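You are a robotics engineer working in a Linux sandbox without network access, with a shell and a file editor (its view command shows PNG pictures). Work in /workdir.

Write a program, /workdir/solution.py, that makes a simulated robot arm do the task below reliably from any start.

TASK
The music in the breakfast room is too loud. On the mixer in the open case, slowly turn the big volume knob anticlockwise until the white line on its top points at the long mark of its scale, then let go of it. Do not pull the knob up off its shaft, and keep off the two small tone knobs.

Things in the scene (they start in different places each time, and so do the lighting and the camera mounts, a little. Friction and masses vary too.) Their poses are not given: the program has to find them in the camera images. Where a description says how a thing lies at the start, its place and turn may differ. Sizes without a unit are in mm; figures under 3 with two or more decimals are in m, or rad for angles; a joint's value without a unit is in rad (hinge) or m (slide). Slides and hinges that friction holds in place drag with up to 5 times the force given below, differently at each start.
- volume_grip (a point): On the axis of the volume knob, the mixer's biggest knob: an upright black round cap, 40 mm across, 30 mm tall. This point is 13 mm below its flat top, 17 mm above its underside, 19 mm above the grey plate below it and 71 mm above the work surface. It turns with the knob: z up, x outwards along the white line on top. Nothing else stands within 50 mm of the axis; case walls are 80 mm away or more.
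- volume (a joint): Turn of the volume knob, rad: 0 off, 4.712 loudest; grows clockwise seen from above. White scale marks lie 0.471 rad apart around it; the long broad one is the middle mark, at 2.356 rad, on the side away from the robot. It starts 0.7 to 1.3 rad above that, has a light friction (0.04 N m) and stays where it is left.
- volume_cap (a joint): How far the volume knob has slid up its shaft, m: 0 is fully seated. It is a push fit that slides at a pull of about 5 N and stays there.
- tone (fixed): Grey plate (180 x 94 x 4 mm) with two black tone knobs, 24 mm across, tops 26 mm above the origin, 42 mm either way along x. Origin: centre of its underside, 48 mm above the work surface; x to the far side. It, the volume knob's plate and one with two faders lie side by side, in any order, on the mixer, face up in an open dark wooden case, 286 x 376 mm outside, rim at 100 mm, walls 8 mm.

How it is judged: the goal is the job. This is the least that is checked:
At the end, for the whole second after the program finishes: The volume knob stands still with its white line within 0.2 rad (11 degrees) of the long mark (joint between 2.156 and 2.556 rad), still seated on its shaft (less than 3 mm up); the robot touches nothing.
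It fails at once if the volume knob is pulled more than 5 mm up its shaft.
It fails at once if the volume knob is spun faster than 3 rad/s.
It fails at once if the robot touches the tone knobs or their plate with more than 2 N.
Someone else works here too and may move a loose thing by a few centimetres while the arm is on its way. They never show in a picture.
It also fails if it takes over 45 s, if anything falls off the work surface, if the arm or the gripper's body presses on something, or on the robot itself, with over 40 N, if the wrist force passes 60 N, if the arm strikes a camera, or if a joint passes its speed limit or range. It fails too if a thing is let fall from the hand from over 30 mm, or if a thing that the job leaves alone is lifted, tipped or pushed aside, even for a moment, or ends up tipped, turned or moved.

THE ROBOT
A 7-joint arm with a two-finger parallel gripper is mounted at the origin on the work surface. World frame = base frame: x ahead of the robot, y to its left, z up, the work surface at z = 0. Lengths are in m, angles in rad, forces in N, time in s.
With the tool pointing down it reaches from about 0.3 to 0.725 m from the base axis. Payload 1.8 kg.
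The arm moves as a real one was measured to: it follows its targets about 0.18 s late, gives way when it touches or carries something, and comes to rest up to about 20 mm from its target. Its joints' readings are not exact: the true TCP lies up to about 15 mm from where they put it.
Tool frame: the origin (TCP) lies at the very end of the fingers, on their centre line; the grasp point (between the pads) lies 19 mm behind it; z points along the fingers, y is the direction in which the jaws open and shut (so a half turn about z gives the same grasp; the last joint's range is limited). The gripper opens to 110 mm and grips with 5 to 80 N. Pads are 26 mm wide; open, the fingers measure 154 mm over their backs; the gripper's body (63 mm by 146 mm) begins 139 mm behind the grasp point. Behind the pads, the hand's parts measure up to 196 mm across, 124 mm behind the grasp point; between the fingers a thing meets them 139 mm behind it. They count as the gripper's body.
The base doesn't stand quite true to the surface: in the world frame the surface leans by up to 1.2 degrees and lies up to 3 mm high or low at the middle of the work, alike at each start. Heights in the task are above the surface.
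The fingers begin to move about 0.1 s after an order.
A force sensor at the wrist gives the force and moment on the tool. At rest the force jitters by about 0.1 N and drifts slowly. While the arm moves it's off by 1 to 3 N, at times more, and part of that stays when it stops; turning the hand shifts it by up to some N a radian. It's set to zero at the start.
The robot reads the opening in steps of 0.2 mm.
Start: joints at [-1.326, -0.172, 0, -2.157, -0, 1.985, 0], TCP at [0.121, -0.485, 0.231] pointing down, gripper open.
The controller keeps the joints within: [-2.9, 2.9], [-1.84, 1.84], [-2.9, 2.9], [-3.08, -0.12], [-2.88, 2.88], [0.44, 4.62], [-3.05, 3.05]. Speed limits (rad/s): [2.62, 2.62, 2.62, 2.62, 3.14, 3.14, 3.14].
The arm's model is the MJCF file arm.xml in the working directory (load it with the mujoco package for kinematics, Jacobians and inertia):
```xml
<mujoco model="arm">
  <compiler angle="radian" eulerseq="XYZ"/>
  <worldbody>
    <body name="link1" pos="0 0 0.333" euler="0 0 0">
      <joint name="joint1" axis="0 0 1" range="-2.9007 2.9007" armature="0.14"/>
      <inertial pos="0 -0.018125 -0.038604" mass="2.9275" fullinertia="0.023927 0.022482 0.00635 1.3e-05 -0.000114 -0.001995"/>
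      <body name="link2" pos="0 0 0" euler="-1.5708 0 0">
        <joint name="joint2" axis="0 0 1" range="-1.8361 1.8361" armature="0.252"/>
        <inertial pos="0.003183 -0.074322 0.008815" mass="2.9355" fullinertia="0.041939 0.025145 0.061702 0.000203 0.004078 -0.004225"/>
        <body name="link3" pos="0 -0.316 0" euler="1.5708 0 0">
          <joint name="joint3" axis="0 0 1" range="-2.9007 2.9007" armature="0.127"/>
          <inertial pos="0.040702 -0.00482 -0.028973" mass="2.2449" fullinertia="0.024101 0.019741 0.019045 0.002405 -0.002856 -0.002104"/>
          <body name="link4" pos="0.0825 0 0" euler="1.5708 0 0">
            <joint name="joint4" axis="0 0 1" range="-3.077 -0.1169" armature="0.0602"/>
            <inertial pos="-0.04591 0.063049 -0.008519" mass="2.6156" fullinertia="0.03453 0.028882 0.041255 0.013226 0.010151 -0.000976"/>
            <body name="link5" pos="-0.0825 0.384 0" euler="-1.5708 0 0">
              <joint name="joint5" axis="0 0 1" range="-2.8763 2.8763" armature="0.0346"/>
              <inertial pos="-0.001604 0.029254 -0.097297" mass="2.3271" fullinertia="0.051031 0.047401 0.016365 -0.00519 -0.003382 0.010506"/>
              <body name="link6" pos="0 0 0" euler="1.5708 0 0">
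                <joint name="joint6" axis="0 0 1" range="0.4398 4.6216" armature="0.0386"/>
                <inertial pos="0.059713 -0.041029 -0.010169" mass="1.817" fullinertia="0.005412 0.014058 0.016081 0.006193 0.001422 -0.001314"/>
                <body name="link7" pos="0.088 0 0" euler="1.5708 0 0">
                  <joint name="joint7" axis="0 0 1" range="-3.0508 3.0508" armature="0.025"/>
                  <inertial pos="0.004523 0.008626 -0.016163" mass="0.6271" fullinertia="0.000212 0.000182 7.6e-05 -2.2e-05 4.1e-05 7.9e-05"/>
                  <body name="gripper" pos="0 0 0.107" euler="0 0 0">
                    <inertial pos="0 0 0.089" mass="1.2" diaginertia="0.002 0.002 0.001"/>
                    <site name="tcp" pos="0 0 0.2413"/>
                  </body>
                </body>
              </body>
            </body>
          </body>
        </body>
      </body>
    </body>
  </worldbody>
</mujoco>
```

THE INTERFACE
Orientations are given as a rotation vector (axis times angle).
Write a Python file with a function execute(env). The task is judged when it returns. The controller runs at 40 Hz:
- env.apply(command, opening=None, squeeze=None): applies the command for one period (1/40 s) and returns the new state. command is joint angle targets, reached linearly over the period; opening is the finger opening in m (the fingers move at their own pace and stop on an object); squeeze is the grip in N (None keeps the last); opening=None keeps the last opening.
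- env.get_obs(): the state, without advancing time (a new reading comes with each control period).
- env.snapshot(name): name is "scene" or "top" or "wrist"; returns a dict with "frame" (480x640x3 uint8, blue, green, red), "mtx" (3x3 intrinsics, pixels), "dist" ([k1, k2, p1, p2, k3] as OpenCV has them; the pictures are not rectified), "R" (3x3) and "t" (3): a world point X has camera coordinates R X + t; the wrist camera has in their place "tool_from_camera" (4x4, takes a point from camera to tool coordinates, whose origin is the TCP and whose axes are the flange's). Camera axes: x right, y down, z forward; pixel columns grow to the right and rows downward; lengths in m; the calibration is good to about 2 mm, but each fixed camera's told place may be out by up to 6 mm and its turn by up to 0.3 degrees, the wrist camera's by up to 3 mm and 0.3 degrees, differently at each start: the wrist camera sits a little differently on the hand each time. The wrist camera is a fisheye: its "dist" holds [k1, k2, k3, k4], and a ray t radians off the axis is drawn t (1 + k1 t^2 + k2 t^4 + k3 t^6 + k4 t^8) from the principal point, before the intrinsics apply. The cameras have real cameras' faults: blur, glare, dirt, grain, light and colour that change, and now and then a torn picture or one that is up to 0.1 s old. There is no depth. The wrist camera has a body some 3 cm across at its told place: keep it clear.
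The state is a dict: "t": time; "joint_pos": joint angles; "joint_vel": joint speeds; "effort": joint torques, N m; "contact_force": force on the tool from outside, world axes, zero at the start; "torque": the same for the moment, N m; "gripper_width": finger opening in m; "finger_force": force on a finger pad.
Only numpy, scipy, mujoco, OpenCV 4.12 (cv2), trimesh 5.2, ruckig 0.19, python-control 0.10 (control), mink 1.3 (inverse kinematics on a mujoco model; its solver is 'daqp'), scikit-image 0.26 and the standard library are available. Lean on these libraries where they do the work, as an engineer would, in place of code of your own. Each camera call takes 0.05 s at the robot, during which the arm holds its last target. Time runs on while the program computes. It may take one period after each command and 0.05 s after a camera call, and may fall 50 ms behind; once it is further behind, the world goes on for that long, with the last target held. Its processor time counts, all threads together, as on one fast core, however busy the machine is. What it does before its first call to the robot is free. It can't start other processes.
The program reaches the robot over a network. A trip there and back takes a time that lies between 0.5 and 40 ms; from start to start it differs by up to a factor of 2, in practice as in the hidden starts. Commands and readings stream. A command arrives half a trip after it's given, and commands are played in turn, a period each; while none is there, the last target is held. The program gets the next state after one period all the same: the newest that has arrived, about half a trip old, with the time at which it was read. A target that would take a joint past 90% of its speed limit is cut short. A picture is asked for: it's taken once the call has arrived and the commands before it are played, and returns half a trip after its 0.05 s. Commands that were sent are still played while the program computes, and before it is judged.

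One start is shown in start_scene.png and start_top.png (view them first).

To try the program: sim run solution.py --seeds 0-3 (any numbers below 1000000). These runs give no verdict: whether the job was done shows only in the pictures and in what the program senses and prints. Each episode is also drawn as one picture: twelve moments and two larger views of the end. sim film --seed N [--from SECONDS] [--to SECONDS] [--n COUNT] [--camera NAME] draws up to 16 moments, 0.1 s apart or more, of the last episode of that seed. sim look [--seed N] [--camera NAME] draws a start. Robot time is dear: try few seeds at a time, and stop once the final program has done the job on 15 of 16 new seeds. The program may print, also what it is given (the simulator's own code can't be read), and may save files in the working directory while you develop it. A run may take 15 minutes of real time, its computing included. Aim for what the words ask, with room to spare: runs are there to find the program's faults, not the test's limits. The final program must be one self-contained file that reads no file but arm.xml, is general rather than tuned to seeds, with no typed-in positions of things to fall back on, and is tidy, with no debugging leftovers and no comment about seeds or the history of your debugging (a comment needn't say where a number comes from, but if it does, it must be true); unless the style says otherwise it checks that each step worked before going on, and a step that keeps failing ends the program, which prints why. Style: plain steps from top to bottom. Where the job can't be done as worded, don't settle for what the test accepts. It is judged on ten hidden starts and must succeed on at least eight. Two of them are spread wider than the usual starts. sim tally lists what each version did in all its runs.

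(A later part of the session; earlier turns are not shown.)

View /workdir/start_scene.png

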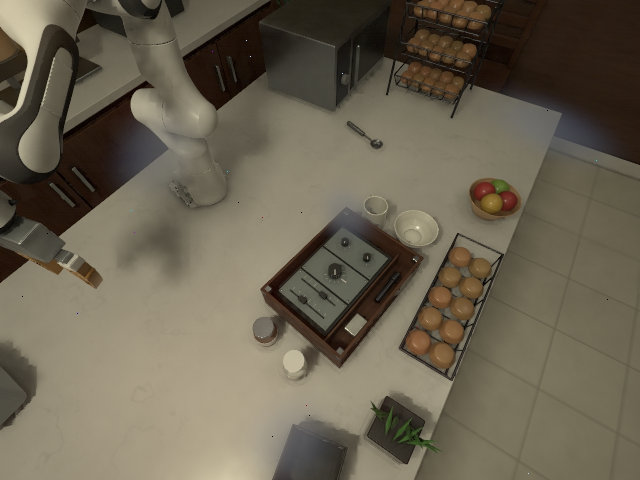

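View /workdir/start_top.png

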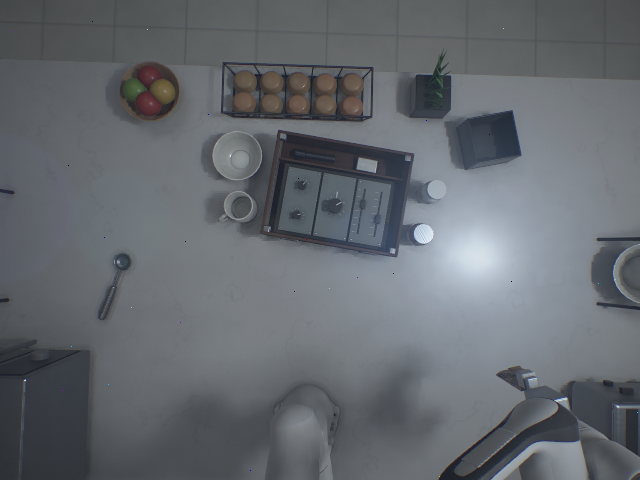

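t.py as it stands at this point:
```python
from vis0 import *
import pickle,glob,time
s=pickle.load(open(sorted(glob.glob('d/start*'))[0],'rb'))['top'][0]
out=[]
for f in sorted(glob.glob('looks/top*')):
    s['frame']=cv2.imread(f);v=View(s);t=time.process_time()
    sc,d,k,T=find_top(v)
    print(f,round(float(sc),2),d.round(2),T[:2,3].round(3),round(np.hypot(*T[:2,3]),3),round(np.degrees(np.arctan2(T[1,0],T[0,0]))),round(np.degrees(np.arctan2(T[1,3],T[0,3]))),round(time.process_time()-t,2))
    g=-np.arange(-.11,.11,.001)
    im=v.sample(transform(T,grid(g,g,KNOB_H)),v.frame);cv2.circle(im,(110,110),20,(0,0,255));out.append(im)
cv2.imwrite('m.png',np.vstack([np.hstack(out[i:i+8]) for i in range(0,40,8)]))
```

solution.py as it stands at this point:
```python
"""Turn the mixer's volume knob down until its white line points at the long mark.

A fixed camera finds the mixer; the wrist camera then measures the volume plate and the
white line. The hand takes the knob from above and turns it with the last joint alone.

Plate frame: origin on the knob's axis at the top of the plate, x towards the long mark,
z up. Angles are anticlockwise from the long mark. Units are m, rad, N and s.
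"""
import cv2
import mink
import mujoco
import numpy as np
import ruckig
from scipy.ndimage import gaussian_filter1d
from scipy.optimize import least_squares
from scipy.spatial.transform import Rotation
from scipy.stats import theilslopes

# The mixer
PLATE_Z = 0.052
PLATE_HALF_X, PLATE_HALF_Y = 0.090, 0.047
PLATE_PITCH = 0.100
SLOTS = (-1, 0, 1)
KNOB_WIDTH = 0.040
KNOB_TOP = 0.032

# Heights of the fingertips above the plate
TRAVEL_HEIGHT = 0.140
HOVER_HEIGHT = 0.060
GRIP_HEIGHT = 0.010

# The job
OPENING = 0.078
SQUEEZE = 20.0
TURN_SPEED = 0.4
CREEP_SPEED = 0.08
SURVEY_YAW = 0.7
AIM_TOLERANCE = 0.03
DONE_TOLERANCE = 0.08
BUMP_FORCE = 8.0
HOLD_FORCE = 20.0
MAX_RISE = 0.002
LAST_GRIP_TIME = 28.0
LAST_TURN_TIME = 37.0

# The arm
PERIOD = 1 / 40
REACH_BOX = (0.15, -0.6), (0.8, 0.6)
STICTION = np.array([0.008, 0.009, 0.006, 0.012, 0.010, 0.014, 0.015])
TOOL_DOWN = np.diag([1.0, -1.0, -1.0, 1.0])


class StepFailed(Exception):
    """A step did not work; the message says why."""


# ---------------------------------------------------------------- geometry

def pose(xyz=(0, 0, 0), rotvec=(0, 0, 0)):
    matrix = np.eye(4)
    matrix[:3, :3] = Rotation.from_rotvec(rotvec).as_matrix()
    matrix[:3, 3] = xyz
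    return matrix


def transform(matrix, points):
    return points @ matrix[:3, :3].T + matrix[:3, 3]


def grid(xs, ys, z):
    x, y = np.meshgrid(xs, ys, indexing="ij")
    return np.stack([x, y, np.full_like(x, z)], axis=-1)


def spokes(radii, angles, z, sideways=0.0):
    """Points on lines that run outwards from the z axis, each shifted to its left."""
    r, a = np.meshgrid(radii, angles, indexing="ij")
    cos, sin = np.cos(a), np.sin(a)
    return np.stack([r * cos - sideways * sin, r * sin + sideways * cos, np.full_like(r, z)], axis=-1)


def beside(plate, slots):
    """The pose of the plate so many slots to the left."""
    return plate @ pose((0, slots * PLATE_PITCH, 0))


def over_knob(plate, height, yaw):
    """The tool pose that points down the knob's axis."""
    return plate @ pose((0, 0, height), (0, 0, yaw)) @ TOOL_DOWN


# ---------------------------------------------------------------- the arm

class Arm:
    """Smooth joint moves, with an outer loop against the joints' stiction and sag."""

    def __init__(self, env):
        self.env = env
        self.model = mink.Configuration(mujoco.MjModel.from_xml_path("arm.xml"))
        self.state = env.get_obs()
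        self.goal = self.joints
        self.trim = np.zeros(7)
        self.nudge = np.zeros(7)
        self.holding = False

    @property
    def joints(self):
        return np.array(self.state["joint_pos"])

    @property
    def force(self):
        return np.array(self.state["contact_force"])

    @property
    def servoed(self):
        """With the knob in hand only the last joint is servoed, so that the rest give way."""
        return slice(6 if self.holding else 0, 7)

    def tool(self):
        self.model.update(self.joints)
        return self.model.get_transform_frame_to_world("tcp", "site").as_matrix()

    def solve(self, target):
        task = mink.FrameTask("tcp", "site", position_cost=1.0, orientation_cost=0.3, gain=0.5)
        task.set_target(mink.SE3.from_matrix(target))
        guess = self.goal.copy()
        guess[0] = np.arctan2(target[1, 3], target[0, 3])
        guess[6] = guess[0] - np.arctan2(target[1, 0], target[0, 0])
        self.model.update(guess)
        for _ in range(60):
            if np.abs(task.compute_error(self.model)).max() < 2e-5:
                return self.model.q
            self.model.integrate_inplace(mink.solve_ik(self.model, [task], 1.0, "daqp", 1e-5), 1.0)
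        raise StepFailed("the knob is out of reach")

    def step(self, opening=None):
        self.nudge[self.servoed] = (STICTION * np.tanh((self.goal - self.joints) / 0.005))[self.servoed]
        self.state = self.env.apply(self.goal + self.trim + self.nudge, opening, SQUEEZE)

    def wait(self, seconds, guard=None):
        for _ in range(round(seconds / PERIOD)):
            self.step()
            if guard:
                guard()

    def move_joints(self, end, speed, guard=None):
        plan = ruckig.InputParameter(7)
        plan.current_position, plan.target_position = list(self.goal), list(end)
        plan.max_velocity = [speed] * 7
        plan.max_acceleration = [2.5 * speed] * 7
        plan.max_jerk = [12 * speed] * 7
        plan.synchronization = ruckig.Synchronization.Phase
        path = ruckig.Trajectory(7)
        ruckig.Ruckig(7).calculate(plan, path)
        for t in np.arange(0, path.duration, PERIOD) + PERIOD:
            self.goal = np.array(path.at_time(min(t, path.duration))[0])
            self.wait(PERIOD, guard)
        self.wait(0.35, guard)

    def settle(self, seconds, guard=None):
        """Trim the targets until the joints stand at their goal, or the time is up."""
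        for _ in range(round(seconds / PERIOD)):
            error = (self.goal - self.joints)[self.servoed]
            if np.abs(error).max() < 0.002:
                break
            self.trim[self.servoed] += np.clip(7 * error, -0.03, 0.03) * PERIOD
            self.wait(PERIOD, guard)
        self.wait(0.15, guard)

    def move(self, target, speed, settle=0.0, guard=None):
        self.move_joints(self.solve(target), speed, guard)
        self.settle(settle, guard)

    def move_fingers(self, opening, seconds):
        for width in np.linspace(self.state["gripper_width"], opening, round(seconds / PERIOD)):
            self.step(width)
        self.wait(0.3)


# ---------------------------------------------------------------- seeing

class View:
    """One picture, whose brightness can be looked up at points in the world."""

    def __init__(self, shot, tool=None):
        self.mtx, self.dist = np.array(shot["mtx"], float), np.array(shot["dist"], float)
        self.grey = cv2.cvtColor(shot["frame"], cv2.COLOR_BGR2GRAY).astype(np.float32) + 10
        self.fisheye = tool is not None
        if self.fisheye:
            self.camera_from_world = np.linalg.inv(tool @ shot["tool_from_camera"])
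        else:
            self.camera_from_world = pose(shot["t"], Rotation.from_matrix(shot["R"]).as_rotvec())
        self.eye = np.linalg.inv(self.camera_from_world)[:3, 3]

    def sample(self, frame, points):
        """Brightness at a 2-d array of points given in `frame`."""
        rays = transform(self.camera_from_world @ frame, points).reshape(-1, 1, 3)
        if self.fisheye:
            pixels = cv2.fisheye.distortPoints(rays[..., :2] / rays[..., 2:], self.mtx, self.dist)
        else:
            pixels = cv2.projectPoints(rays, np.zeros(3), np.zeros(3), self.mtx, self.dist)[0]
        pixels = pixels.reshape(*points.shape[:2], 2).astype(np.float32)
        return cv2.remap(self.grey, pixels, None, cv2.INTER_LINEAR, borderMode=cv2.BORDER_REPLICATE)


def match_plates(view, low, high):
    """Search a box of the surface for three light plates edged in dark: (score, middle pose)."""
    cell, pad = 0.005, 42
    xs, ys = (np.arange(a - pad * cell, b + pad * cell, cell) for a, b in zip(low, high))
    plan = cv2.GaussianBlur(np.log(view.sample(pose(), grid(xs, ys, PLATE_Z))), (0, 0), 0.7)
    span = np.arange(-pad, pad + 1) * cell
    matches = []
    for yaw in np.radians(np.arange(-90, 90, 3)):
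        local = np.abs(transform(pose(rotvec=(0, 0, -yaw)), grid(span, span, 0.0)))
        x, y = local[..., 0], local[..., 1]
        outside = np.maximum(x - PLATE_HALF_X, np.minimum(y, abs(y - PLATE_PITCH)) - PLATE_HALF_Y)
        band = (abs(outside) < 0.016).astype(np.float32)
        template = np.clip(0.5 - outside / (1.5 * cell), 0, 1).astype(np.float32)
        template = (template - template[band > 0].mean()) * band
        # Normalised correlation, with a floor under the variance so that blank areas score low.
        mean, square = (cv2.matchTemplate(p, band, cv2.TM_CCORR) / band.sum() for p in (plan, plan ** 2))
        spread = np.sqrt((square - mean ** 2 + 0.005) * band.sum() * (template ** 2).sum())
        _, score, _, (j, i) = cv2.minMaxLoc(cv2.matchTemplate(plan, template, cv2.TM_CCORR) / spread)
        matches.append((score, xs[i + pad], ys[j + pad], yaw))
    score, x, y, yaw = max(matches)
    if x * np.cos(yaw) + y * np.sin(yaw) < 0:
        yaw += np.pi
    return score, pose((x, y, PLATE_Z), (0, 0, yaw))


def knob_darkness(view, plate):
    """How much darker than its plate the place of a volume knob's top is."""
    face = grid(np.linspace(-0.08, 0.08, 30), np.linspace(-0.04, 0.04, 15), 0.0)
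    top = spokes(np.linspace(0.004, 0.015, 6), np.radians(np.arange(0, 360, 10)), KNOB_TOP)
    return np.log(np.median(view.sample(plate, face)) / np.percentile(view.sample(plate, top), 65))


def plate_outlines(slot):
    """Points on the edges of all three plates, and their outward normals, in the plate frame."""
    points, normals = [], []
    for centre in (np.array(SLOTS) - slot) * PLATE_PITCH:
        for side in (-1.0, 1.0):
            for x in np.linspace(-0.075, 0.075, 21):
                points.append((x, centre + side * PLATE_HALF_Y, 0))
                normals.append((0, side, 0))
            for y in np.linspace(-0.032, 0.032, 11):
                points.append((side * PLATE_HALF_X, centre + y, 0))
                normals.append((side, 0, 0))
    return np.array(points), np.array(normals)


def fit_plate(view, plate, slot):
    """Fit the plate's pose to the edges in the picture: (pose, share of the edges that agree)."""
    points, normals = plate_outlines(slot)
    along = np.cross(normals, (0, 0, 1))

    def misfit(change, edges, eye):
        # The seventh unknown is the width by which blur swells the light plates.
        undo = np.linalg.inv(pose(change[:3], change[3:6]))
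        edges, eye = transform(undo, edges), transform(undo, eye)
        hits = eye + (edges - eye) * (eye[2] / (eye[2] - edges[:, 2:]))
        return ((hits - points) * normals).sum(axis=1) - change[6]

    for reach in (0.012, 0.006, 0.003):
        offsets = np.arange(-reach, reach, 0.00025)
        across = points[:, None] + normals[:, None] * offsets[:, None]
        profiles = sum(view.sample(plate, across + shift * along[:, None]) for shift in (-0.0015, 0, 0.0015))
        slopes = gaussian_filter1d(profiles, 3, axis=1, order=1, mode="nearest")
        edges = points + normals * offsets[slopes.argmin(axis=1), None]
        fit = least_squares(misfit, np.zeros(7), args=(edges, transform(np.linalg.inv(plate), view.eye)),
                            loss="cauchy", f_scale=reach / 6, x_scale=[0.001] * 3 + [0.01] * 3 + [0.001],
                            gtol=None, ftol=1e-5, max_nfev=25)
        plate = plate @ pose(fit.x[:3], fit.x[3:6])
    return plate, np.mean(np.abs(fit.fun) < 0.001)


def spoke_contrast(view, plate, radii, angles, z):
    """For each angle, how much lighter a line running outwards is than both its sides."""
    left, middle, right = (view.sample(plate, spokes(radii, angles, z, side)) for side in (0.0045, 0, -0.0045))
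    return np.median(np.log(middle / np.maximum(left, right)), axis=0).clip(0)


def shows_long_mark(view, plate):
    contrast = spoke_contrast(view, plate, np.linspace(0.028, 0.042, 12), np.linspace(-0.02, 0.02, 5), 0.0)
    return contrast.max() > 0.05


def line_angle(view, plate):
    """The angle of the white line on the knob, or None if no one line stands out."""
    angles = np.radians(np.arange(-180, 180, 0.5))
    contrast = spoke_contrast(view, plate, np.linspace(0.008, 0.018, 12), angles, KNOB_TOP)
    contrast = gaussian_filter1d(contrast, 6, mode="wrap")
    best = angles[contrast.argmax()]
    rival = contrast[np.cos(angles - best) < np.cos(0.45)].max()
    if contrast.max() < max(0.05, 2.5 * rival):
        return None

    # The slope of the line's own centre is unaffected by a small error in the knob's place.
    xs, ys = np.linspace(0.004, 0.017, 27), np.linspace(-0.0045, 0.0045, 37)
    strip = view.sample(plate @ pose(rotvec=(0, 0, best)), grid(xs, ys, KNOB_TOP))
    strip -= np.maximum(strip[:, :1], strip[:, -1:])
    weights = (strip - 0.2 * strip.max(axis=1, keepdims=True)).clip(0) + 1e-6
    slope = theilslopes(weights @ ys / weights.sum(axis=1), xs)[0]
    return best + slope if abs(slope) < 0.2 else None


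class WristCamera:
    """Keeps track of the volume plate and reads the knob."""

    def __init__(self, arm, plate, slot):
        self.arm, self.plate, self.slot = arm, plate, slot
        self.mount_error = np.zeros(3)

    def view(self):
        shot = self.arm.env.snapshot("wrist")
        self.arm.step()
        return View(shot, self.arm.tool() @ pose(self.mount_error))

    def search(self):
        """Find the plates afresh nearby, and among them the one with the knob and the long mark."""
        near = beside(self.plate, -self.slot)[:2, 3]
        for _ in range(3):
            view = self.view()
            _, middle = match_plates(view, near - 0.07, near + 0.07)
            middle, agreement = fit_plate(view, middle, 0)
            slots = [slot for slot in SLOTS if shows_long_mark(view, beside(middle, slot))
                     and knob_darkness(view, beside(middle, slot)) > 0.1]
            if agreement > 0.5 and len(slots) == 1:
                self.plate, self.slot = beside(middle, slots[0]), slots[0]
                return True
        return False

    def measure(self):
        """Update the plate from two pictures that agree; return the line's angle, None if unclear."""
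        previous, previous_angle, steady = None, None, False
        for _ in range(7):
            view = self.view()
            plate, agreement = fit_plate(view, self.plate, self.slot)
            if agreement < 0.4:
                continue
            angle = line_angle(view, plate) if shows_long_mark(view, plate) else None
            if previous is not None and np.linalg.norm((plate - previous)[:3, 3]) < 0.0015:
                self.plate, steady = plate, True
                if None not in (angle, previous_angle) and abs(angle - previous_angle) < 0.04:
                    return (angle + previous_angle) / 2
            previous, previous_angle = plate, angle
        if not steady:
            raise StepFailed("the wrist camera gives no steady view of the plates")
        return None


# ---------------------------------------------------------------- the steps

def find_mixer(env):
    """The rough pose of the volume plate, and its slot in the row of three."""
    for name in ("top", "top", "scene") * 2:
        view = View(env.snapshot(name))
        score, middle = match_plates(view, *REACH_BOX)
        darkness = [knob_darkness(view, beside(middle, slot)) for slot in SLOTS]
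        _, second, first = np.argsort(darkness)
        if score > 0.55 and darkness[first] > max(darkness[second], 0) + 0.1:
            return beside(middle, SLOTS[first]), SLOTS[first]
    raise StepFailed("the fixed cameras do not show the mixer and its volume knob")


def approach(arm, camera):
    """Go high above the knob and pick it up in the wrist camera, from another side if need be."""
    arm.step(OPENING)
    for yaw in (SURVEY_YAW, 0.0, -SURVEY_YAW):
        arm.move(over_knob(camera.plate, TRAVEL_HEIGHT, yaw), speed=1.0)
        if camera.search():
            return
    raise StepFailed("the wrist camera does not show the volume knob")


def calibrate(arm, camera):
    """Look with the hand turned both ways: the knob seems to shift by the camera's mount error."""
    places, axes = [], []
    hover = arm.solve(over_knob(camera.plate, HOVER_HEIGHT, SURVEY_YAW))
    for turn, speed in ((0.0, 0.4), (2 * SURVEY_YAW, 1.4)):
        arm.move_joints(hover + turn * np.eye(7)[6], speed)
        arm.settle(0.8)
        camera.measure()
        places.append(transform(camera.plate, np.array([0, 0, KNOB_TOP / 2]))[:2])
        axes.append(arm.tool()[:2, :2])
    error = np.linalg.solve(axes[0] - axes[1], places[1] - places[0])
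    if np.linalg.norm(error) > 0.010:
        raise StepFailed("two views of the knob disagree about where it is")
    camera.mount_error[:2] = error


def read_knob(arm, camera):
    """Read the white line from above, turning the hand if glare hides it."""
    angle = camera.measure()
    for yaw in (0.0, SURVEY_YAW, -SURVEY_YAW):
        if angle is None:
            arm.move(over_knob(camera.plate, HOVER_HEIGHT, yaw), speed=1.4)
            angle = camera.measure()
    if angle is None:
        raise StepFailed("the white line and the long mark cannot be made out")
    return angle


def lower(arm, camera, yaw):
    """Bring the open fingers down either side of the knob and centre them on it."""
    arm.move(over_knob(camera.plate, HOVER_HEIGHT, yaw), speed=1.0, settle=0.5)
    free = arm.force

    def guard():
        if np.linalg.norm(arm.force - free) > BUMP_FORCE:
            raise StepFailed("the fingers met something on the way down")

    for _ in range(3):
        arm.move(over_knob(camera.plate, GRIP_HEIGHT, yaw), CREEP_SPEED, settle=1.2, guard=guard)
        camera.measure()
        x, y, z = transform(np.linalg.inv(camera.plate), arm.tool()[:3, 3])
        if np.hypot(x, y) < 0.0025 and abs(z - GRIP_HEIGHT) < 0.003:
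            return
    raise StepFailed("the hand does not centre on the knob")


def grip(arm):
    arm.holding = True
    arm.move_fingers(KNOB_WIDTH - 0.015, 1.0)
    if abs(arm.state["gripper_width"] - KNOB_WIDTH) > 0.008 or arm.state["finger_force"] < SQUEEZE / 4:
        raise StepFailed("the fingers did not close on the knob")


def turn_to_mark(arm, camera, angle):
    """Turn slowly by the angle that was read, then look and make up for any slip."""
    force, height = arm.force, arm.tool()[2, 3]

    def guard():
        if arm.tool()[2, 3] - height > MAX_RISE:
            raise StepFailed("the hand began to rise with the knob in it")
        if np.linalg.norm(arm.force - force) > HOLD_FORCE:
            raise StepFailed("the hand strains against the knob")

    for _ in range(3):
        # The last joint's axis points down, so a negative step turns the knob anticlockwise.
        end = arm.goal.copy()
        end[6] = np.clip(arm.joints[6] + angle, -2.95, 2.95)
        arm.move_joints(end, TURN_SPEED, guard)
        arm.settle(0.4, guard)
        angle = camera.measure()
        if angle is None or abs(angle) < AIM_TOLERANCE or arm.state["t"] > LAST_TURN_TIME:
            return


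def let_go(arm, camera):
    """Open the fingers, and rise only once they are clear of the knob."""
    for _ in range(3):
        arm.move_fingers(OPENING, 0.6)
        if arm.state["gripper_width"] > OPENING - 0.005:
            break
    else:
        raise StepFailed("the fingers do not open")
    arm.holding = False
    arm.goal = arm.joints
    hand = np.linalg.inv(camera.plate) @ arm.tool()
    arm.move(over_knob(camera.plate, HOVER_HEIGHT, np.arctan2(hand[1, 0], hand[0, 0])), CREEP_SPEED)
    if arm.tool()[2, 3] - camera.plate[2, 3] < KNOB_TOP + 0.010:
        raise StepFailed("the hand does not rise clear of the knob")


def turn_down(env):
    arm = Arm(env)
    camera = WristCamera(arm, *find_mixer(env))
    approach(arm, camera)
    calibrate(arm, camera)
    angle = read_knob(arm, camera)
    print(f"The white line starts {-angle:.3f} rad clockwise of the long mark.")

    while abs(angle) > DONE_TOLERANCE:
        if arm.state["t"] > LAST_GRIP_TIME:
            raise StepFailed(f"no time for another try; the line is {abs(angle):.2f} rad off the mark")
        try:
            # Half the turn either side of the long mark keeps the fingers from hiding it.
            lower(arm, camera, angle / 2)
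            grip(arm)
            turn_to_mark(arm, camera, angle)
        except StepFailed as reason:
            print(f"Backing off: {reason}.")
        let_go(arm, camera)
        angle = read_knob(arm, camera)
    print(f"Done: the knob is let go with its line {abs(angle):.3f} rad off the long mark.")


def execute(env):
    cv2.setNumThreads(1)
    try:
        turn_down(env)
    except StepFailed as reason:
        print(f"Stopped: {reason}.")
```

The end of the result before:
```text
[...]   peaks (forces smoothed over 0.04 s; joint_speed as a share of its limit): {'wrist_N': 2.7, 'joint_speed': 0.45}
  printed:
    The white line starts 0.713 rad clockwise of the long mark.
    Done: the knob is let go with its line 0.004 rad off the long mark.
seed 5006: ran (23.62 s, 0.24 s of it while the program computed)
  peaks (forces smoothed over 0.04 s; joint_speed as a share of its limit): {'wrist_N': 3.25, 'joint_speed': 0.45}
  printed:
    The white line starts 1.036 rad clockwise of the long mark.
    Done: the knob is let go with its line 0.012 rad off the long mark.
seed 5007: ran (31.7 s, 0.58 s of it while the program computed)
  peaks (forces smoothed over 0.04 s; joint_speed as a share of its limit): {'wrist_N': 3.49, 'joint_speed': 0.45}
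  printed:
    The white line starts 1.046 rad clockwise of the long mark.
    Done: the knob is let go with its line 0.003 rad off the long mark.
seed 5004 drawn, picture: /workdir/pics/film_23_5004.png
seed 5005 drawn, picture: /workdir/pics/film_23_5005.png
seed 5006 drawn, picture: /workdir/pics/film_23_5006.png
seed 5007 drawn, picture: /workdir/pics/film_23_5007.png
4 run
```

```bash
cd /workdir; mv d/run* d/old; sim run dbg.py --seeds 5007; python - <<'E'
from solution import *
import pickle,glob
L,SH=pickle.load(open(glob.glob('d/run*')[0],'rb'));R=[]
for d,p,k in SH:
    v=View.__new__(View);v.__dict__=dict(d,grey=d['grey'].astype('f4')+10)
    print(k,p[:3,3].round(3),[(round(float(knob_darkness(v,beside(p,s-k))),2),round(float(spoke_contrast(v,beside(p,s-k),np.linspace(.028,.042,12),np.linspace(-.02,.02,5),0.).max()),3)) for s in SLOTS],line_angle(v,p))
    R.append(cv2.resize(d['grey'][140:340,230:450],None,fx=2,fy=2))
I=np.linspace(0,len(R)-1,12).astype(int);print(I)
cv2.imwrite('m.png',np.vstack([np.hstack([R[i] for i in I[k:k+4]]) for k in(0,4,8)]))
E
```

View /workdir/m.png

```text
seed 5007: ran (31.98 s, 0.57 s of it while the program computed)
  peaks (forces smoothed over 0.04 s; joint_speed as a share of its limit): {'wrist_N': 3.12, 'joint_speed': 0.45}
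  printed:
      meas t=9.1 -1.045 [ 2.7  -0.16 59.54] mount [0. 0.] agree [0.95 0.97 0.97 0.87 0.96 0.96 0.96 0.95]
      meas t=12.7 None [ 0.14 -0.1  61.02] mount [0. 0.] agree [0.73 0.74 0.73 0.73 0.74 0.73 0.74]
      meas t=13.2 None [ 1.08  2.11 61.13] mount [0.64 2.35] agree [0.73 0.74 0.73 0.73 0.73 0.74 0.73]
      meas t=15.1 -1.05 [-0.23  0.65 59.58] mount [0.64 2.35] agree [0.84 0.84]
    The white line starts 1.050 rad clockwise of the long mark.
      meas t=21.4 None [ 1.32 -0.18 10.51] mount [0.64 2.35] agree [0.73 0.73 0.72 0.74 0.72 0.73 0.72]
    lower t=21.4 [577.54 -90.37  63.48] F [ 0.16  0.98 -0.11] Mz -0.014 0.0779 0.0
    grip t=22.7 [577.47 -90.82  63.49] F [-1.55  0.77  0.32] Mz 0.007 0.0376 20.0
      meas t=27.0 0.01 [0.91 0.12 9.94] mount [0.64 2.35] agree [0.9  0.91]
    turn_to_mark t=27.0 [577.39 -90.16  63.45] F [-2.82  2.26  2.6 ] Mz -0.104 0.0376 20.0
    let_go t=30.5 [577.03 -89.24 113.67] F [-0.98  1.71  0.25] Mz -0.019 0.0779 0.0
      meas t=30.7 0.002 [ 1.06  1.71 60.07] mount [0.64 2.35] agree [0.92 0.92]
    Done: the knob is let go with its line 0.002 rad off the long mark.
seed 5007 drawn, picture: /workdir/pics/film_24_5007.png
1 run
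0 [0.566 0.012 0.054] [(0.47, 0.048), (-0.01, 0.0), (-0.02, 0.0)] None
0 [0.566 0.01  0.054] [(0.47, 0.044), (-0.01, 0.0), (-0.02, 0.0)] None
0 [0.566 0.009 0.054] [(0.47, 0.043), (-0.01, 0.0), (-0.02, 0.0)] None
0 [0.568 0.011 0.055] [(0.52, 0.068), (-0.05, 0.0), (0.0, 0.0)] None
-1 [ 0.575 -0.089  0.054] [(0.8, 0.045), (-0.02, 0.0), (-0.0, 0.0)] -1.053873595654434
-1 [ 0.575 -0.089  0.054] [(0.79, 0.047), (-0.02, 0.0), (-0.01, 0.0)] -1.0489287594002432
-1 [ 0.575 -0.089  0.054] [(0.78, 0.054), (-0.02, 0.0), (-0.01, 0.0)] -1.0463424498582903
-1 [ 0.575 -0.089  0.054] [(0.8, 0.053), (-0.02, 0.0), (-0.0, 0.0)] -1.0440828419818393
-1 [ 0.578 -0.088  0.053] [(0.33, 0.036), (0.51, 0.0), (0.08, 0.0)] -1.0405773825199705
-1 [ 0.578 -0.088  0.053] [(0.34, 0.036), (0.52, 0.0), (0.08, 0.0)] -1.0411790469043507
-1 [ 0.578 -0.088  0.054] [(0.34, 0.034), (0.53, 0.0), (0.08, 0.0)] -1.041073737494477
-1 [ 0.578 -0.088  0.053] [(0.33, 0.031), (0.51, 0.0), (0.08, 0.0)] -1.040482853203076
-1 [ 0.578 -0.088  0.053] [(0.33, 0.036), (0.52, 0.0), (0.08, 0.0)] -1.041226849911311
-1 [ 0.578 -0.088  0.053] [(0.33, 0.03), (0.52, 0.0), (0.08, 0.0)] -1.0408524324554198
-1 [ 0.578 -0.088  0.053] [(0.32, 0.03), (0.52, 0.0), (0.08, 0.0)] -1.0397331481383543
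-1 [ 0.578 -0.091  0.054] [(0.34, 0.036), (0.52, 0.0), (0.08, 0.0)] -1.0415007279997692
-1 [ 0.578 -0.091  0.053] [(0.34, 0.034), (0.53, 0.0), (0.08, 0.0)] -1.039947054086893
-1 [ 0.578 -0.091  0.054] [(0.33, 0.03), (0.53, 0.0), (0.08, 0.0)] -1.0410790100061484
-1 [ 0.578 -0.091  0.053] [(0.33, 0.035), (0.51, 0.0), (0.08, 0.0)] -1.0419616481410683
-1 [ 0.577 -0.091  0.054] [(0.34, 0.036), (0.52, 0.0), (0.08, 0.0)] -1.0409760086257964
-1 [ 0.578 -0.091  0.053] [(0.33, 0.03), (0.52, 0.0), (0.08, 0.0)] -1.0414524288248246
-1 [ 0.578 -0.091  0.053] [(0.33, 0.031), (0.52, 0.0), (0.08, 0.0)] -1.0405490431062692
-1 [ 0.577 -0.09   0.053] [(0.47, 0.237), (-0.02, 0.0), (0.0, 0.0)] -1.0516447116240892
-1 [ 0.577 -0.091  0.053] [(0.47, 0.243), (-0.02, 0.0), (0.0, 0.0)] -1.0489571772073767
-1 [ 0.576 -0.09   0.053] [(0.25, 0.016), (0.27, 0.0), (-0.39, 0.0)] -1.0409598193252407
-1 [ 0.576 -0.09   0.053] [(0.24, 0.022), (0.26, 0.0), (-0.37, 0.0)] -1.040287095931831
-1 [ 0.576 -0.09   0.053] [(0.25, 0.024), (0.25, 0.0), (-0.38, 0.0)] -1.0410918028127052
-1 [ 0.576 -0.09   0.053] [(0.24, 0.016), (0.26, 0.0), (-0.38, 0.0)] -1.0397758655454234
-1 [ 0.576 -0.09   0.053] [(0.24, 0.019), (0.26, 0.0), (-0.37, 0.0)] -1.0407864992439386
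-1 [ 0.576 -0.09   0.053] [(0.24, 0.023), (0.25, 0.0), (-0.37, 0.0)] -1.0420220838146537
-1 [ 0.576 -0.09   0.053] [(0.25, 0.018), (0.25, 0.0), (-0.39, 0.0)] -1.0415204221781733
-1 [ 0.577 -0.09   0.053] [(0.78, 0.061), (-0.03, 0.0), (-0.0, 0.0)] 0.009821590889083423
-1 [ 0.577 -0.09   0.053] [(0.78, 0.065), (-0.03, 0.0), (-0.0, 0.0)] 0.009764500644386637
-1 [ 0.577 -0.091  0.054] [(0.72, 0.087), (-0.03, 0.0), (-0.0, 0.0)] 0.0013387412365991787
-1 [ 0.577 -0.091  0.054] [(0.72, 0.078), (-0.03, 0.0), (-0.0, 0.0)] 0.0023533530773743143
[ 0  3  6  9 12 15 18 21 24 27 30 34]
```

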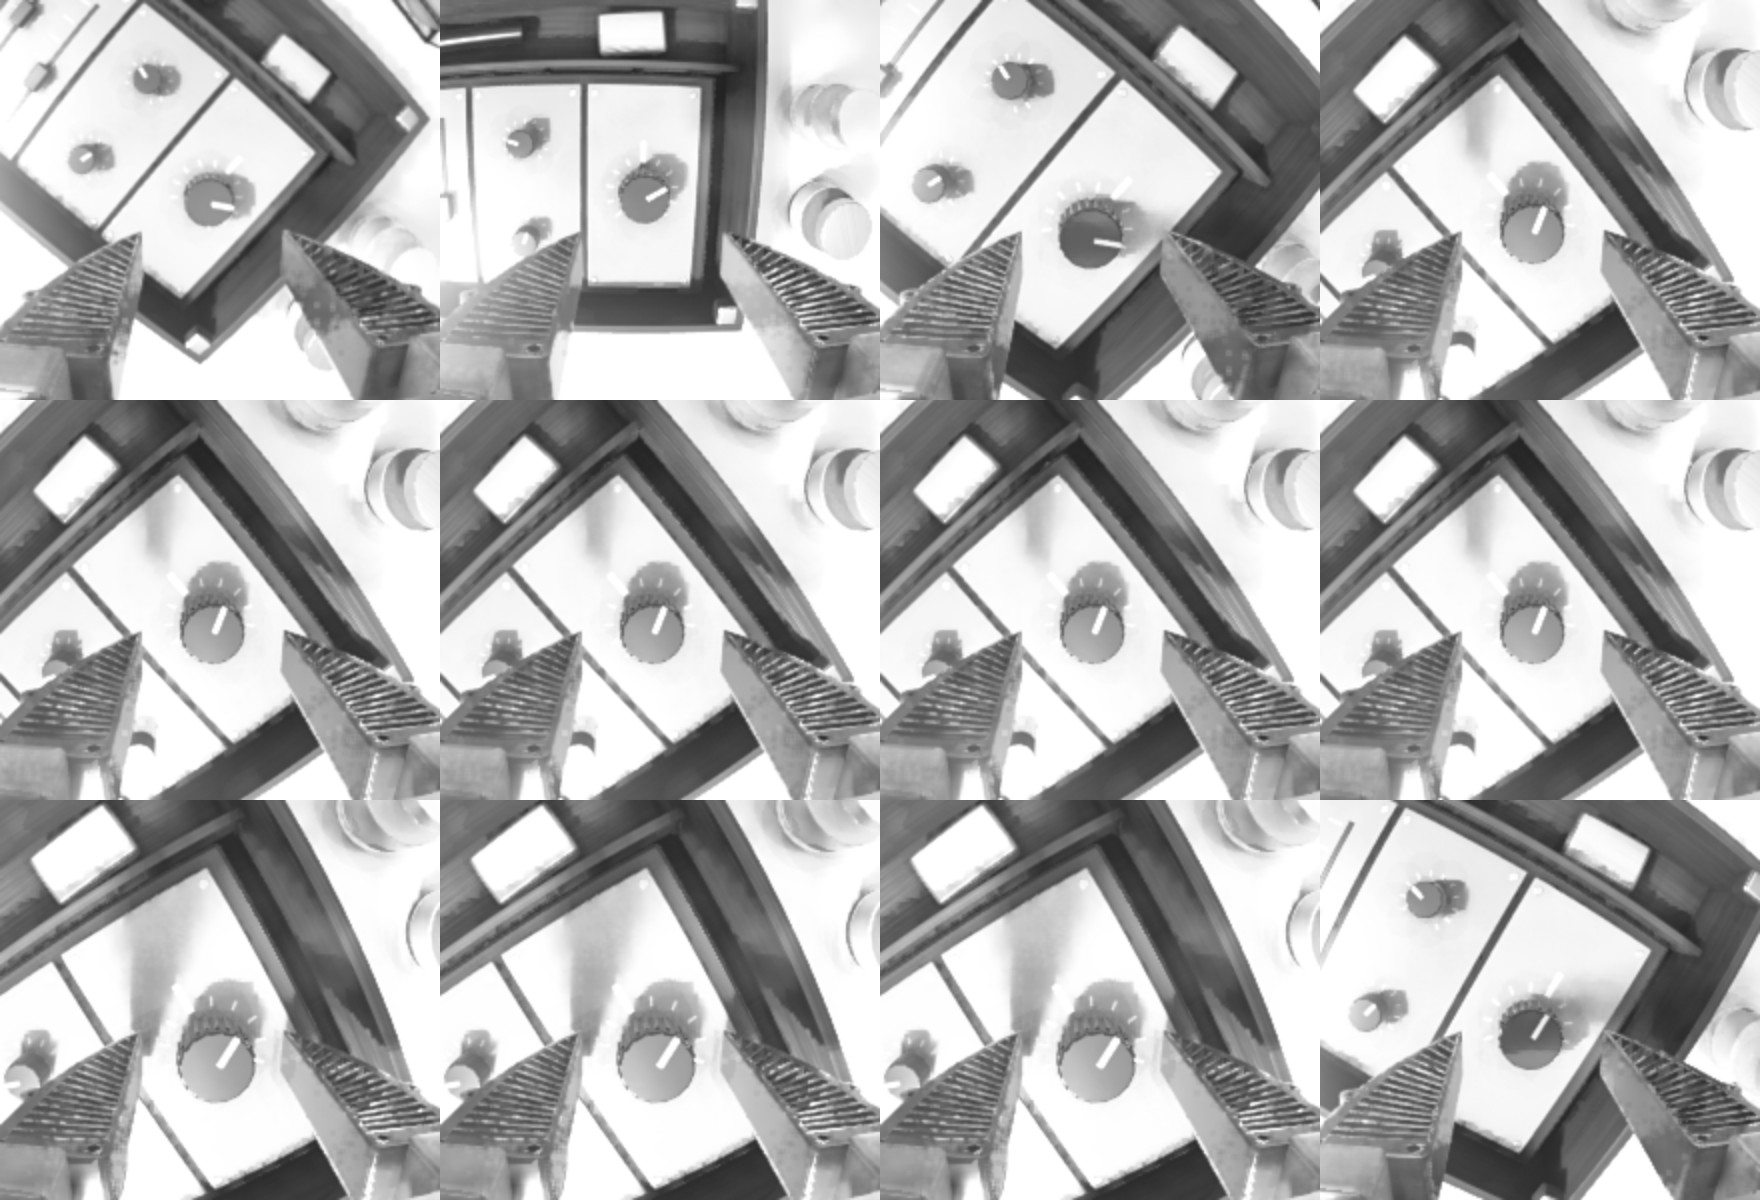

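```bash
cd /workdir; python - <<'E'
s=open('solution.py').read()
def rep(a,b):
    global s
    assert s.count(a)==1,a
    s=s.replace(a,b)
a=s.index('def shows_long_mark');b=s.index('def line_angle')
s=s[:a]+s[b:]
rep('class WristCamera:','''def is_volume_plate(view, plate):
    """A dark knob in the middle, with its line or the long mark: glare can wash out either."""
    mark = spoke_contrast(view, plate, np.linspace(0.028, 0.042, 12), np.linspace(-0.02, 0.02, 5), 0.0)
    return knob_darkness(view, plate) > 0.1 and (mark.max() > 0.05 or line_angle(view, plate) is not None)


class WristCamera:''')
rep('''            slots = [slot for slot in SLOTS if shows_long_mark(view, beside(middle, slot))
                     and knob_darkness(view, beside(middle, slot)) > 0.1]
            if agreement > 0.5 and len(slots) == 1:
                self.plate, self.slot = beside(middle, slots[0]), slots[0]
''','''            if agreement > 0.5 and is_volume_plate(view, beside(middle, self.slot)):
                self.plate = beside(middle, self.slot)
''')
rep("Find the plates afresh nearby, and among them the one with the knob and the long mark.","Find the plates afresh nearby, and confirm that the volume knob is in its slot.")
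rep("line_angle(view, plate) if shows_long_mark(view, plate) else None","line_angle(view, plate)")
rep("the white line and the long mark cannot","the white line cannot")
rep('''x towards the long mark,
z up. Angles are anticlockwise from the long mark. Units are m, rad, N and s.''','''z up, x along the plate's
long edges and away from the robot, which is where the long mark lies. Angles are
anticlockwise from the long mark. Units are m, rad, N and s.''')
rep('''clockwise of the long mark.")
''','''clockwise of the long mark.")
    if angle > DONE_TOLERANCE:
        raise StepFailed("reaching the long mark would turn the music up, not down")
''')
open('solution.py','w').write(s)
E
for s in $(seq 140 199); do p=$(sim look --seed $s --camera top | cut -d' ' -f2); cp $p looks/top_$s.png; done
python - <<'E'
from solution import *
import pickle,glob
n=tp=fp=ln=0
for f in glob.glob('d/run*')+glob.glob('d/old/run*'):
    for d,p,k in pickle.load(open(f,'rb'))[1][4:]:
        v=View.__new__(View);v.__dict__=dict(d,grey=d['grey'].astype('f4')+10)
        n+=1;tp+=is_volume_plate(v,p);ln+=line_angle(v,p) is not None;fp+=sum(is_volume_plate(v,beside(p,s-k)) for s in SLOTS if s!=k)
print('views',n,'confirmed',tp,'line read',ln,'false',fp)
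s=pickle.load(open(sorted(glob.glob('d/start*'))[1],'rb'))['top'][0];R=[]
for f in sorted(glob.glob('looks/top*')):
    v=View(dict(s,frame=cv2.imread(f)));sc,m=match_plates(v,*REACH_BOX);d=sorted(knob_darkness(v,beside(m,k)) for k in SLOTS)
    R.append((round(sc,2),round(float(d[2]-max(d[1],0)),2),f))
print(len(R),sorted(R)[:5],sorted(R,key=lambda r:r[1])[:5],sep='\n')
E
sim run solution.py --seeds 5007
```

```text
views 125 confirmed 125 line read 125 false 13
100
[(0.69, 0.26, 'looks/top_115.png'), (0.7, 0.35, 'looks/top_116.png'), (0.71, 0.15, 'looks/top_182.png'), (0.71, 0.17, 'looks/top_150.png'), (0.74, 0.2, 'looks/top_158.png')]
[(0.71, 0.15, 'looks/top_182.png'), (0.71, 0.17, 'looks/top_150.png'), (0.75, 0.19, 'looks/top_151.png'), (0.74, 0.2, 'looks/top_158.png'), (0.69, 0.26, 'looks/top_115.png')]
seed 5007: ran (24.88 s, 0.23 s of it while the program computed)
  peaks (forces smoothed over 0.04 s; joint_speed as a share of its limit): {'wrist_N': 4.51, 'joint_speed': 0.45}
  printed:
    The white line starts 1.045 rad clockwise of the long mark.
    Done: the knob is let go with its line 0.003 rad off the long mark.
seed 5007 drawn, picture: /workdir/pics/film_25_5007.png
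1 run
```

```bash
cd /workdir; for r in 6000-6003 6004-6007 6008-6011 6012-6015; do sim run solution.py --seeds $r | tee o.txt | grep -v drawn; grep -qE "Stopped|Backing|Traceback" o.txt && break; done; sim tally
python - <<'E'
import cv2,glob,numpy as np
R=[]
for s in range(6000,6016):
    f=glob.glob(f'pics/film_*_{s}.png')
    im=cv2.resize(cv2.imread(f[0])[865:945,270:350],None,fx=5,fy=5,interpolation=cv2.INTER_CUBIC) if f else np.zeros((400,400,3),'u1')
    cv2.putText(im,str(s),(5,20),0,.7,(0,255,255),2);R.append(im)
cv2.imwrite('m.png',np.vstack([np.hstack(R[i:i+4]) for i in range(0,16,4)]))
E
```

View /workdir/m.png

```text
seed 6000: ran (25.6 s, 0.24 s of it while the program computed)
  peaks (forces smoothed over 0.04 s; joint_speed as a share of its limit): {'wrist_N': 3.25, 'joint_speed': 0.45}
  printed:
    The white line starts 1.255 rad clockwise of the long mark.
    Done: the knob is let go with its line 0.001 rad off the long mark.
seed 6001: ran (24.24 s, 0.24 s of it while the program computed)
  peaks (forces smoothed over 0.04 s; joint_speed as a share of its limit): {'wrist_N': 2.67, 'joint_speed': 0.45}
  printed:
    The white line starts 0.819 rad clockwise of the long mark.
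    Done: the knob is let go with its line 0.009 rad off the long mark.
seed 6002: ran (25.29 s, 0.24 s of it while the program computed)
  peaks (forces smoothed over 0.04 s; joint_speed as a share of its limit): {'wrist_N': 5.15, 'joint_speed': 0.45}
  printed:
    The white line starts 1.070 rad clockwise of the long mark.
    Done: the knob is let go with its line 0.003 rad off the long mark.
seed 6003: ran (24.81 s, 0.23 s of it while the program computed)
  peaks (forces smoothed over 0.04 s; joint_speed as a share of its limit): {'wrist_N': 4.26, 'joint_speed': 0.45}
  printed:
    The white line starts 0.981 rad clockwise of the long mark.
    Done: the knob is let go with its line 0.004 rad off the long mark.
4 run
seed 6004: ran (23.45 s, 0.24 s of it while the program computed)
  peaks (forces smoothed over 0.04 s; joint_speed as a share of its limit): {'wrist_N': 2.89, 'joint_speed': 0.45}
  printed:
    The white line starts 0.934 rad clockwise of the long mark.
    Done: the knob is let go with its line 0.007 rad off the long mark.
seed 6005: ran (24.87 s, 0.25 s of it while the program computed)
  peaks (forces smoothed over 0.04 s; joint_speed as a share of its limit): {'wrist_N': 2.95, 'joint_speed': 0.45}
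  printed:
    The white line starts 0.814 rad clockwise of the long mark.
    Done: the knob is let go with its line 0.000 rad off the long mark.
seed 6006: ran (25.17 s, 0.24 s of it while the program computed)
  peaks (forces smoothed over 0.04 s; joint_speed as a share of its limit): {'wrist_N': 3.22, 'joint_speed': 0.45}
  printed:
    The white line starts 1.129 rad clockwise of the long mark.
    Done: the knob is let go with its line 0.009 rad off the long mark.
seed 6007: ran (25.92 s, 0.23 s of it while the program computed)
  peaks (forces smoothed over 0.04 s; joint_speed as a share of its limit): {'wrist_N': 7.25, 'joint_speed': 0.45}
  printed:
    The white line starts 1.218 rad clockwise of the long mark.
    Done: the knob is let go with its line 0.009 rad off the long mark.
4 run
seed 6008: ran (25.92 s, 0.26 s of it while the program computed)
  peaks (forces smoothed over 0.04 s; joint_speed as a share of its limit): {'wrist_N': 5.23, 'joint_speed': 0.45}
  printed:
    The white line starts 1.041 rad clockwise of the long mark.
    Done: the knob is let go with its line 0.006 rad off the long mark.
seed 6009: ran (24.48 s, 0.23 s of it while the program computed)
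  peaks (forces smoothed over 0.04 s; joint_speed as a share of its limit): {'wrist_N': 2.42, 'joint_speed': 0.45}
  printed:
    The white line starts 0.982 rad clockwise of the long mark.
    Done: the knob is let go with its line 0.009 rad off the long mark.
seed 6010: ran (24.85 s, 0.24 s of it while the program computed)
  peaks (forces smoothed over 0.04 s; joint_speed as a share of its limit): {'wrist_N': 3.16, 'joint_speed': 0.45}
  printed:
    The white line starts 0.873 rad clockwise of the long mark.
    Done: the knob is let go with its line 0.010 rad off the long mark.
seed 6011: ran (25.2 s, 0.23 s of it while the program computed)
  peaks (forces smoothed over 0.04 s; joint_speed as a share of its limit): {'wrist_N': 2.43, 'joint_speed': 0.45}
  printed:
    The white line starts 1.059 rad clockwise of the long mark.
    Done: the knob is let go with its line 0.002 rad off the long mark.
4 run
seed 6012: ran (25.03 s, 0.23 s of it while the program computed)
  peaks (forces smoothed over 0.04 s; joint_speed as a share of its limit): {'wrist_N': 3.03, 'joint_speed': 0.45}
  printed:
    The white line starts 0.850 rad clockwise of the long mark.
    Done: the knob is let go with its line 0.001 rad off the long mark.
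seed 6013: ran (24.98 s, 0.23 s of it while the program computed)
  peaks (forces smoothed over 0.04 s; joint_speed as a share of its limit): {'wrist_N': 2.8, 'joint_speed': 0.45}
  printed:
    The white line starts 1.007 rad clockwise of the long mark.
    Done: the knob is let go with its line 0.002 rad off the long mark.
seed 6014: ran (25.3 s, 0.23 s of it while the program computed)
  peaks (forces smoothed over 0.04 s; joint_speed as a share of its limit): {'wrist_N': 6.44, 'joint_speed': 0.45}
  printed:
    The white line starts 0.848 rad clockwise of the long mark.
    Done: the knob is let go with its line 0.010 rad off the long mark.
seed 6015: ran (25.22 s, 0.23 s of it while the program computed)
  peaks (forces smoothed over 0.04 s; joint_speed as a share of its limit): {'wrist_N': 2.91, 'joint_speed': 0.45}
  printed:
    The white line starts 0.993 rad clockwise of the long mark.
    Done: the knob is let go with its line 0.015 rad off the long mark.
4 run
version 1, grab.py: 2 runs, on seeds 1-2; peak wrist force 0 N, highest fall 0 mm, largest shift of a thing to be left alone 0 mm
version 2, hover.py: 3 runs, on seeds 1-2,116; peak wrist force 1 N, highest fall 0 mm, largest shift of a thing to be left alone 0 mm
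version 3, dbg.py: 2 runs, on seeds 1-2; peak wrist force 3 N, highest fall 0 mm, largest shift of a thing to be left alone 0 mm
version 4, dbg.py: 5 runs, on seeds 115-116,134-136; peak wrist force 7 N, highest fall 0 mm, largest shift of a thing to be left alone 0 mm
version 5, dbg.py: 4 runs, on seeds 130,135-136,5007; peak wrist force 3 N, highest fall 0 mm, largest shift of a thing to be left alone 0 mm
version 6, solution.py: 8 runs, on seeds 5000-5007; peak wrist force 4 N, highest fall 0 mm, largest shift of a thing to be left alone 0 mm
version 7, solution.py as it stands: 17 runs, on seeds 5007,6000-6015; peak wrist force 7 N, highest fall 0 mm, largest shift of a thing to be left alone 0 mm
```

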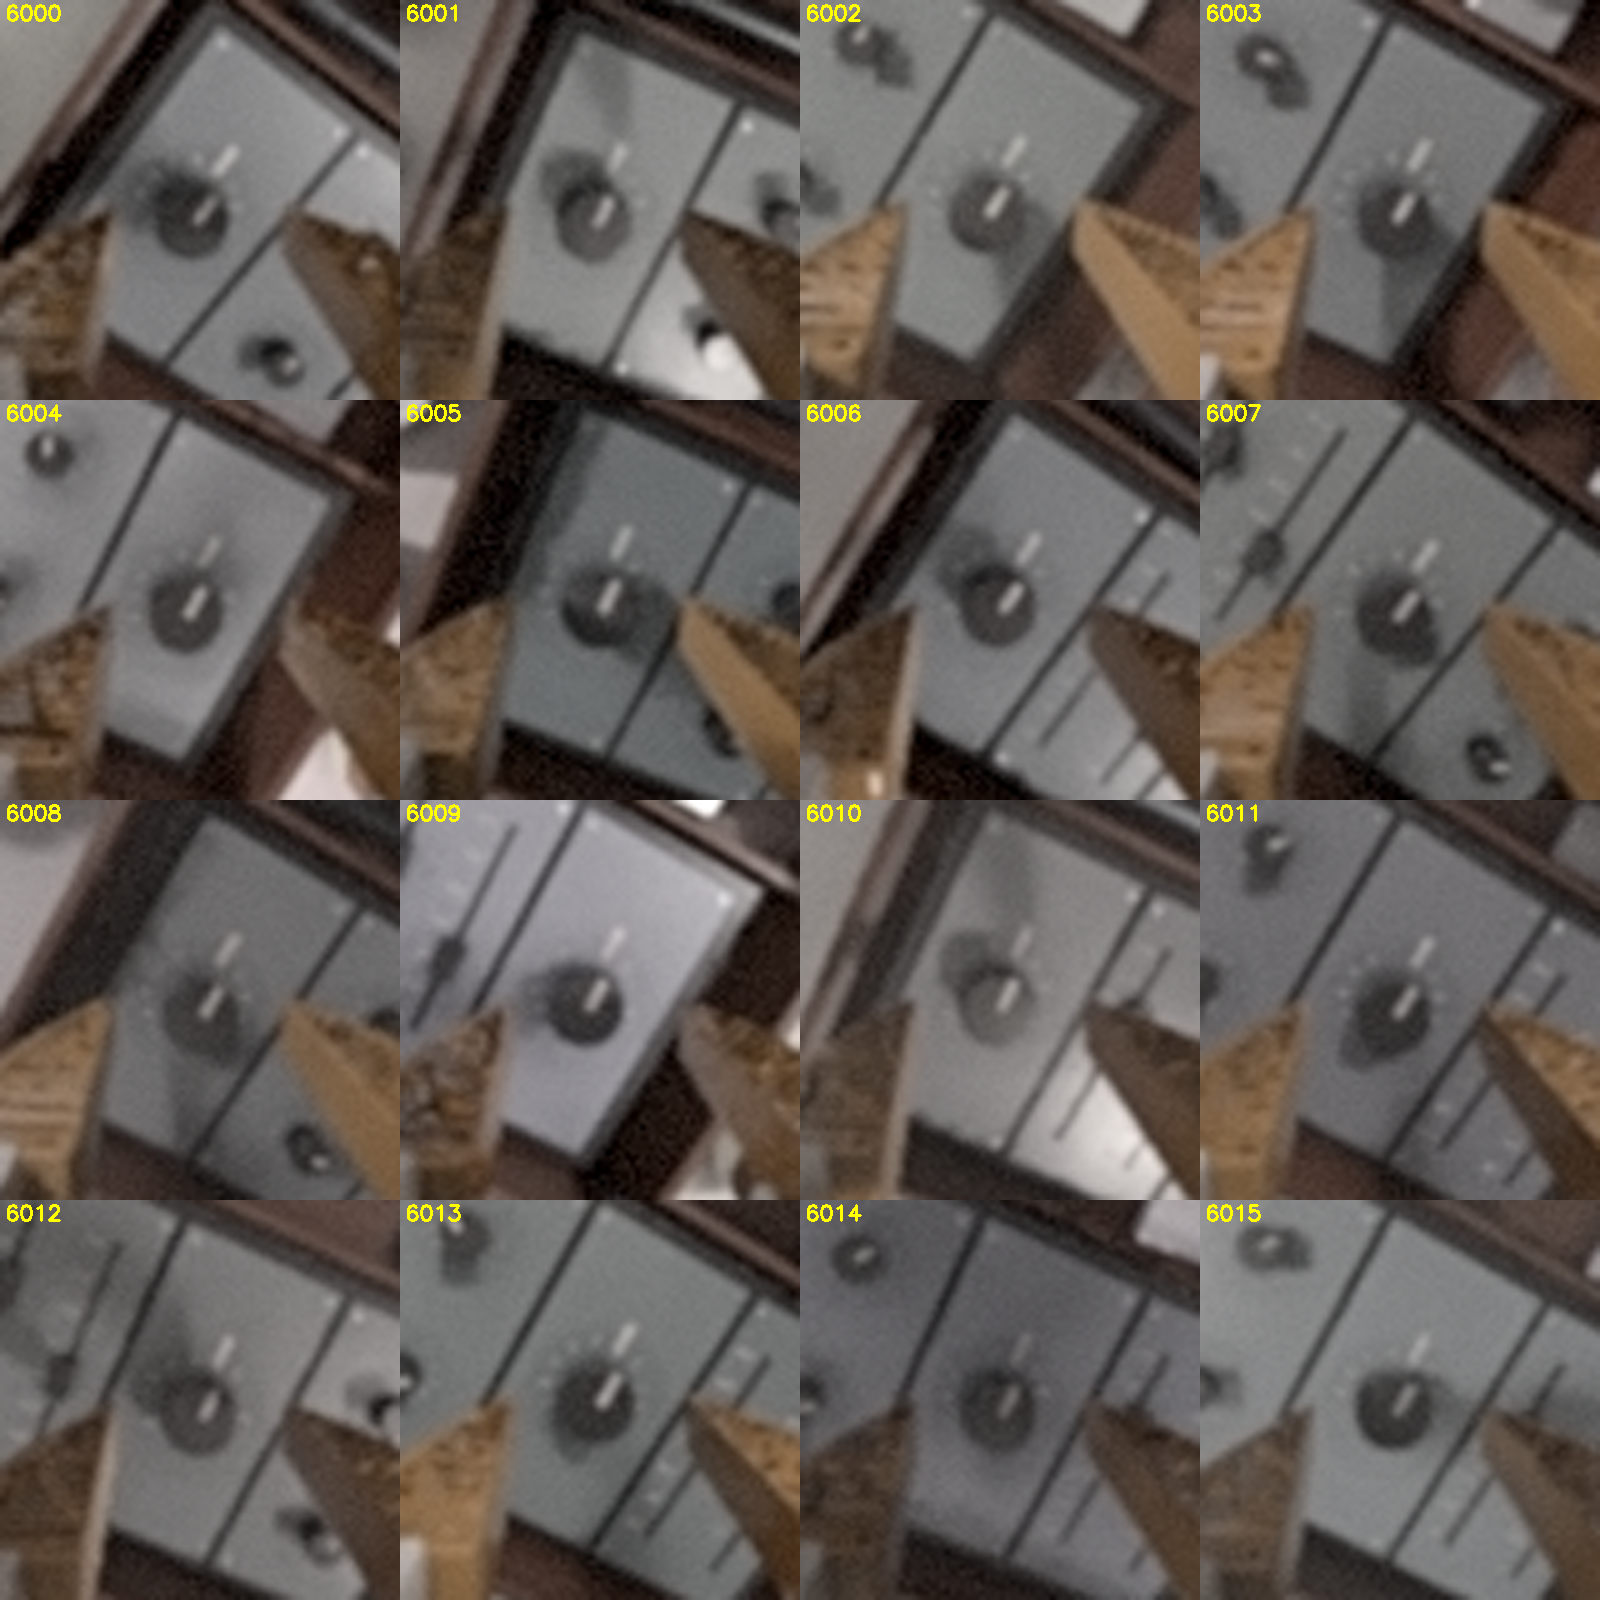

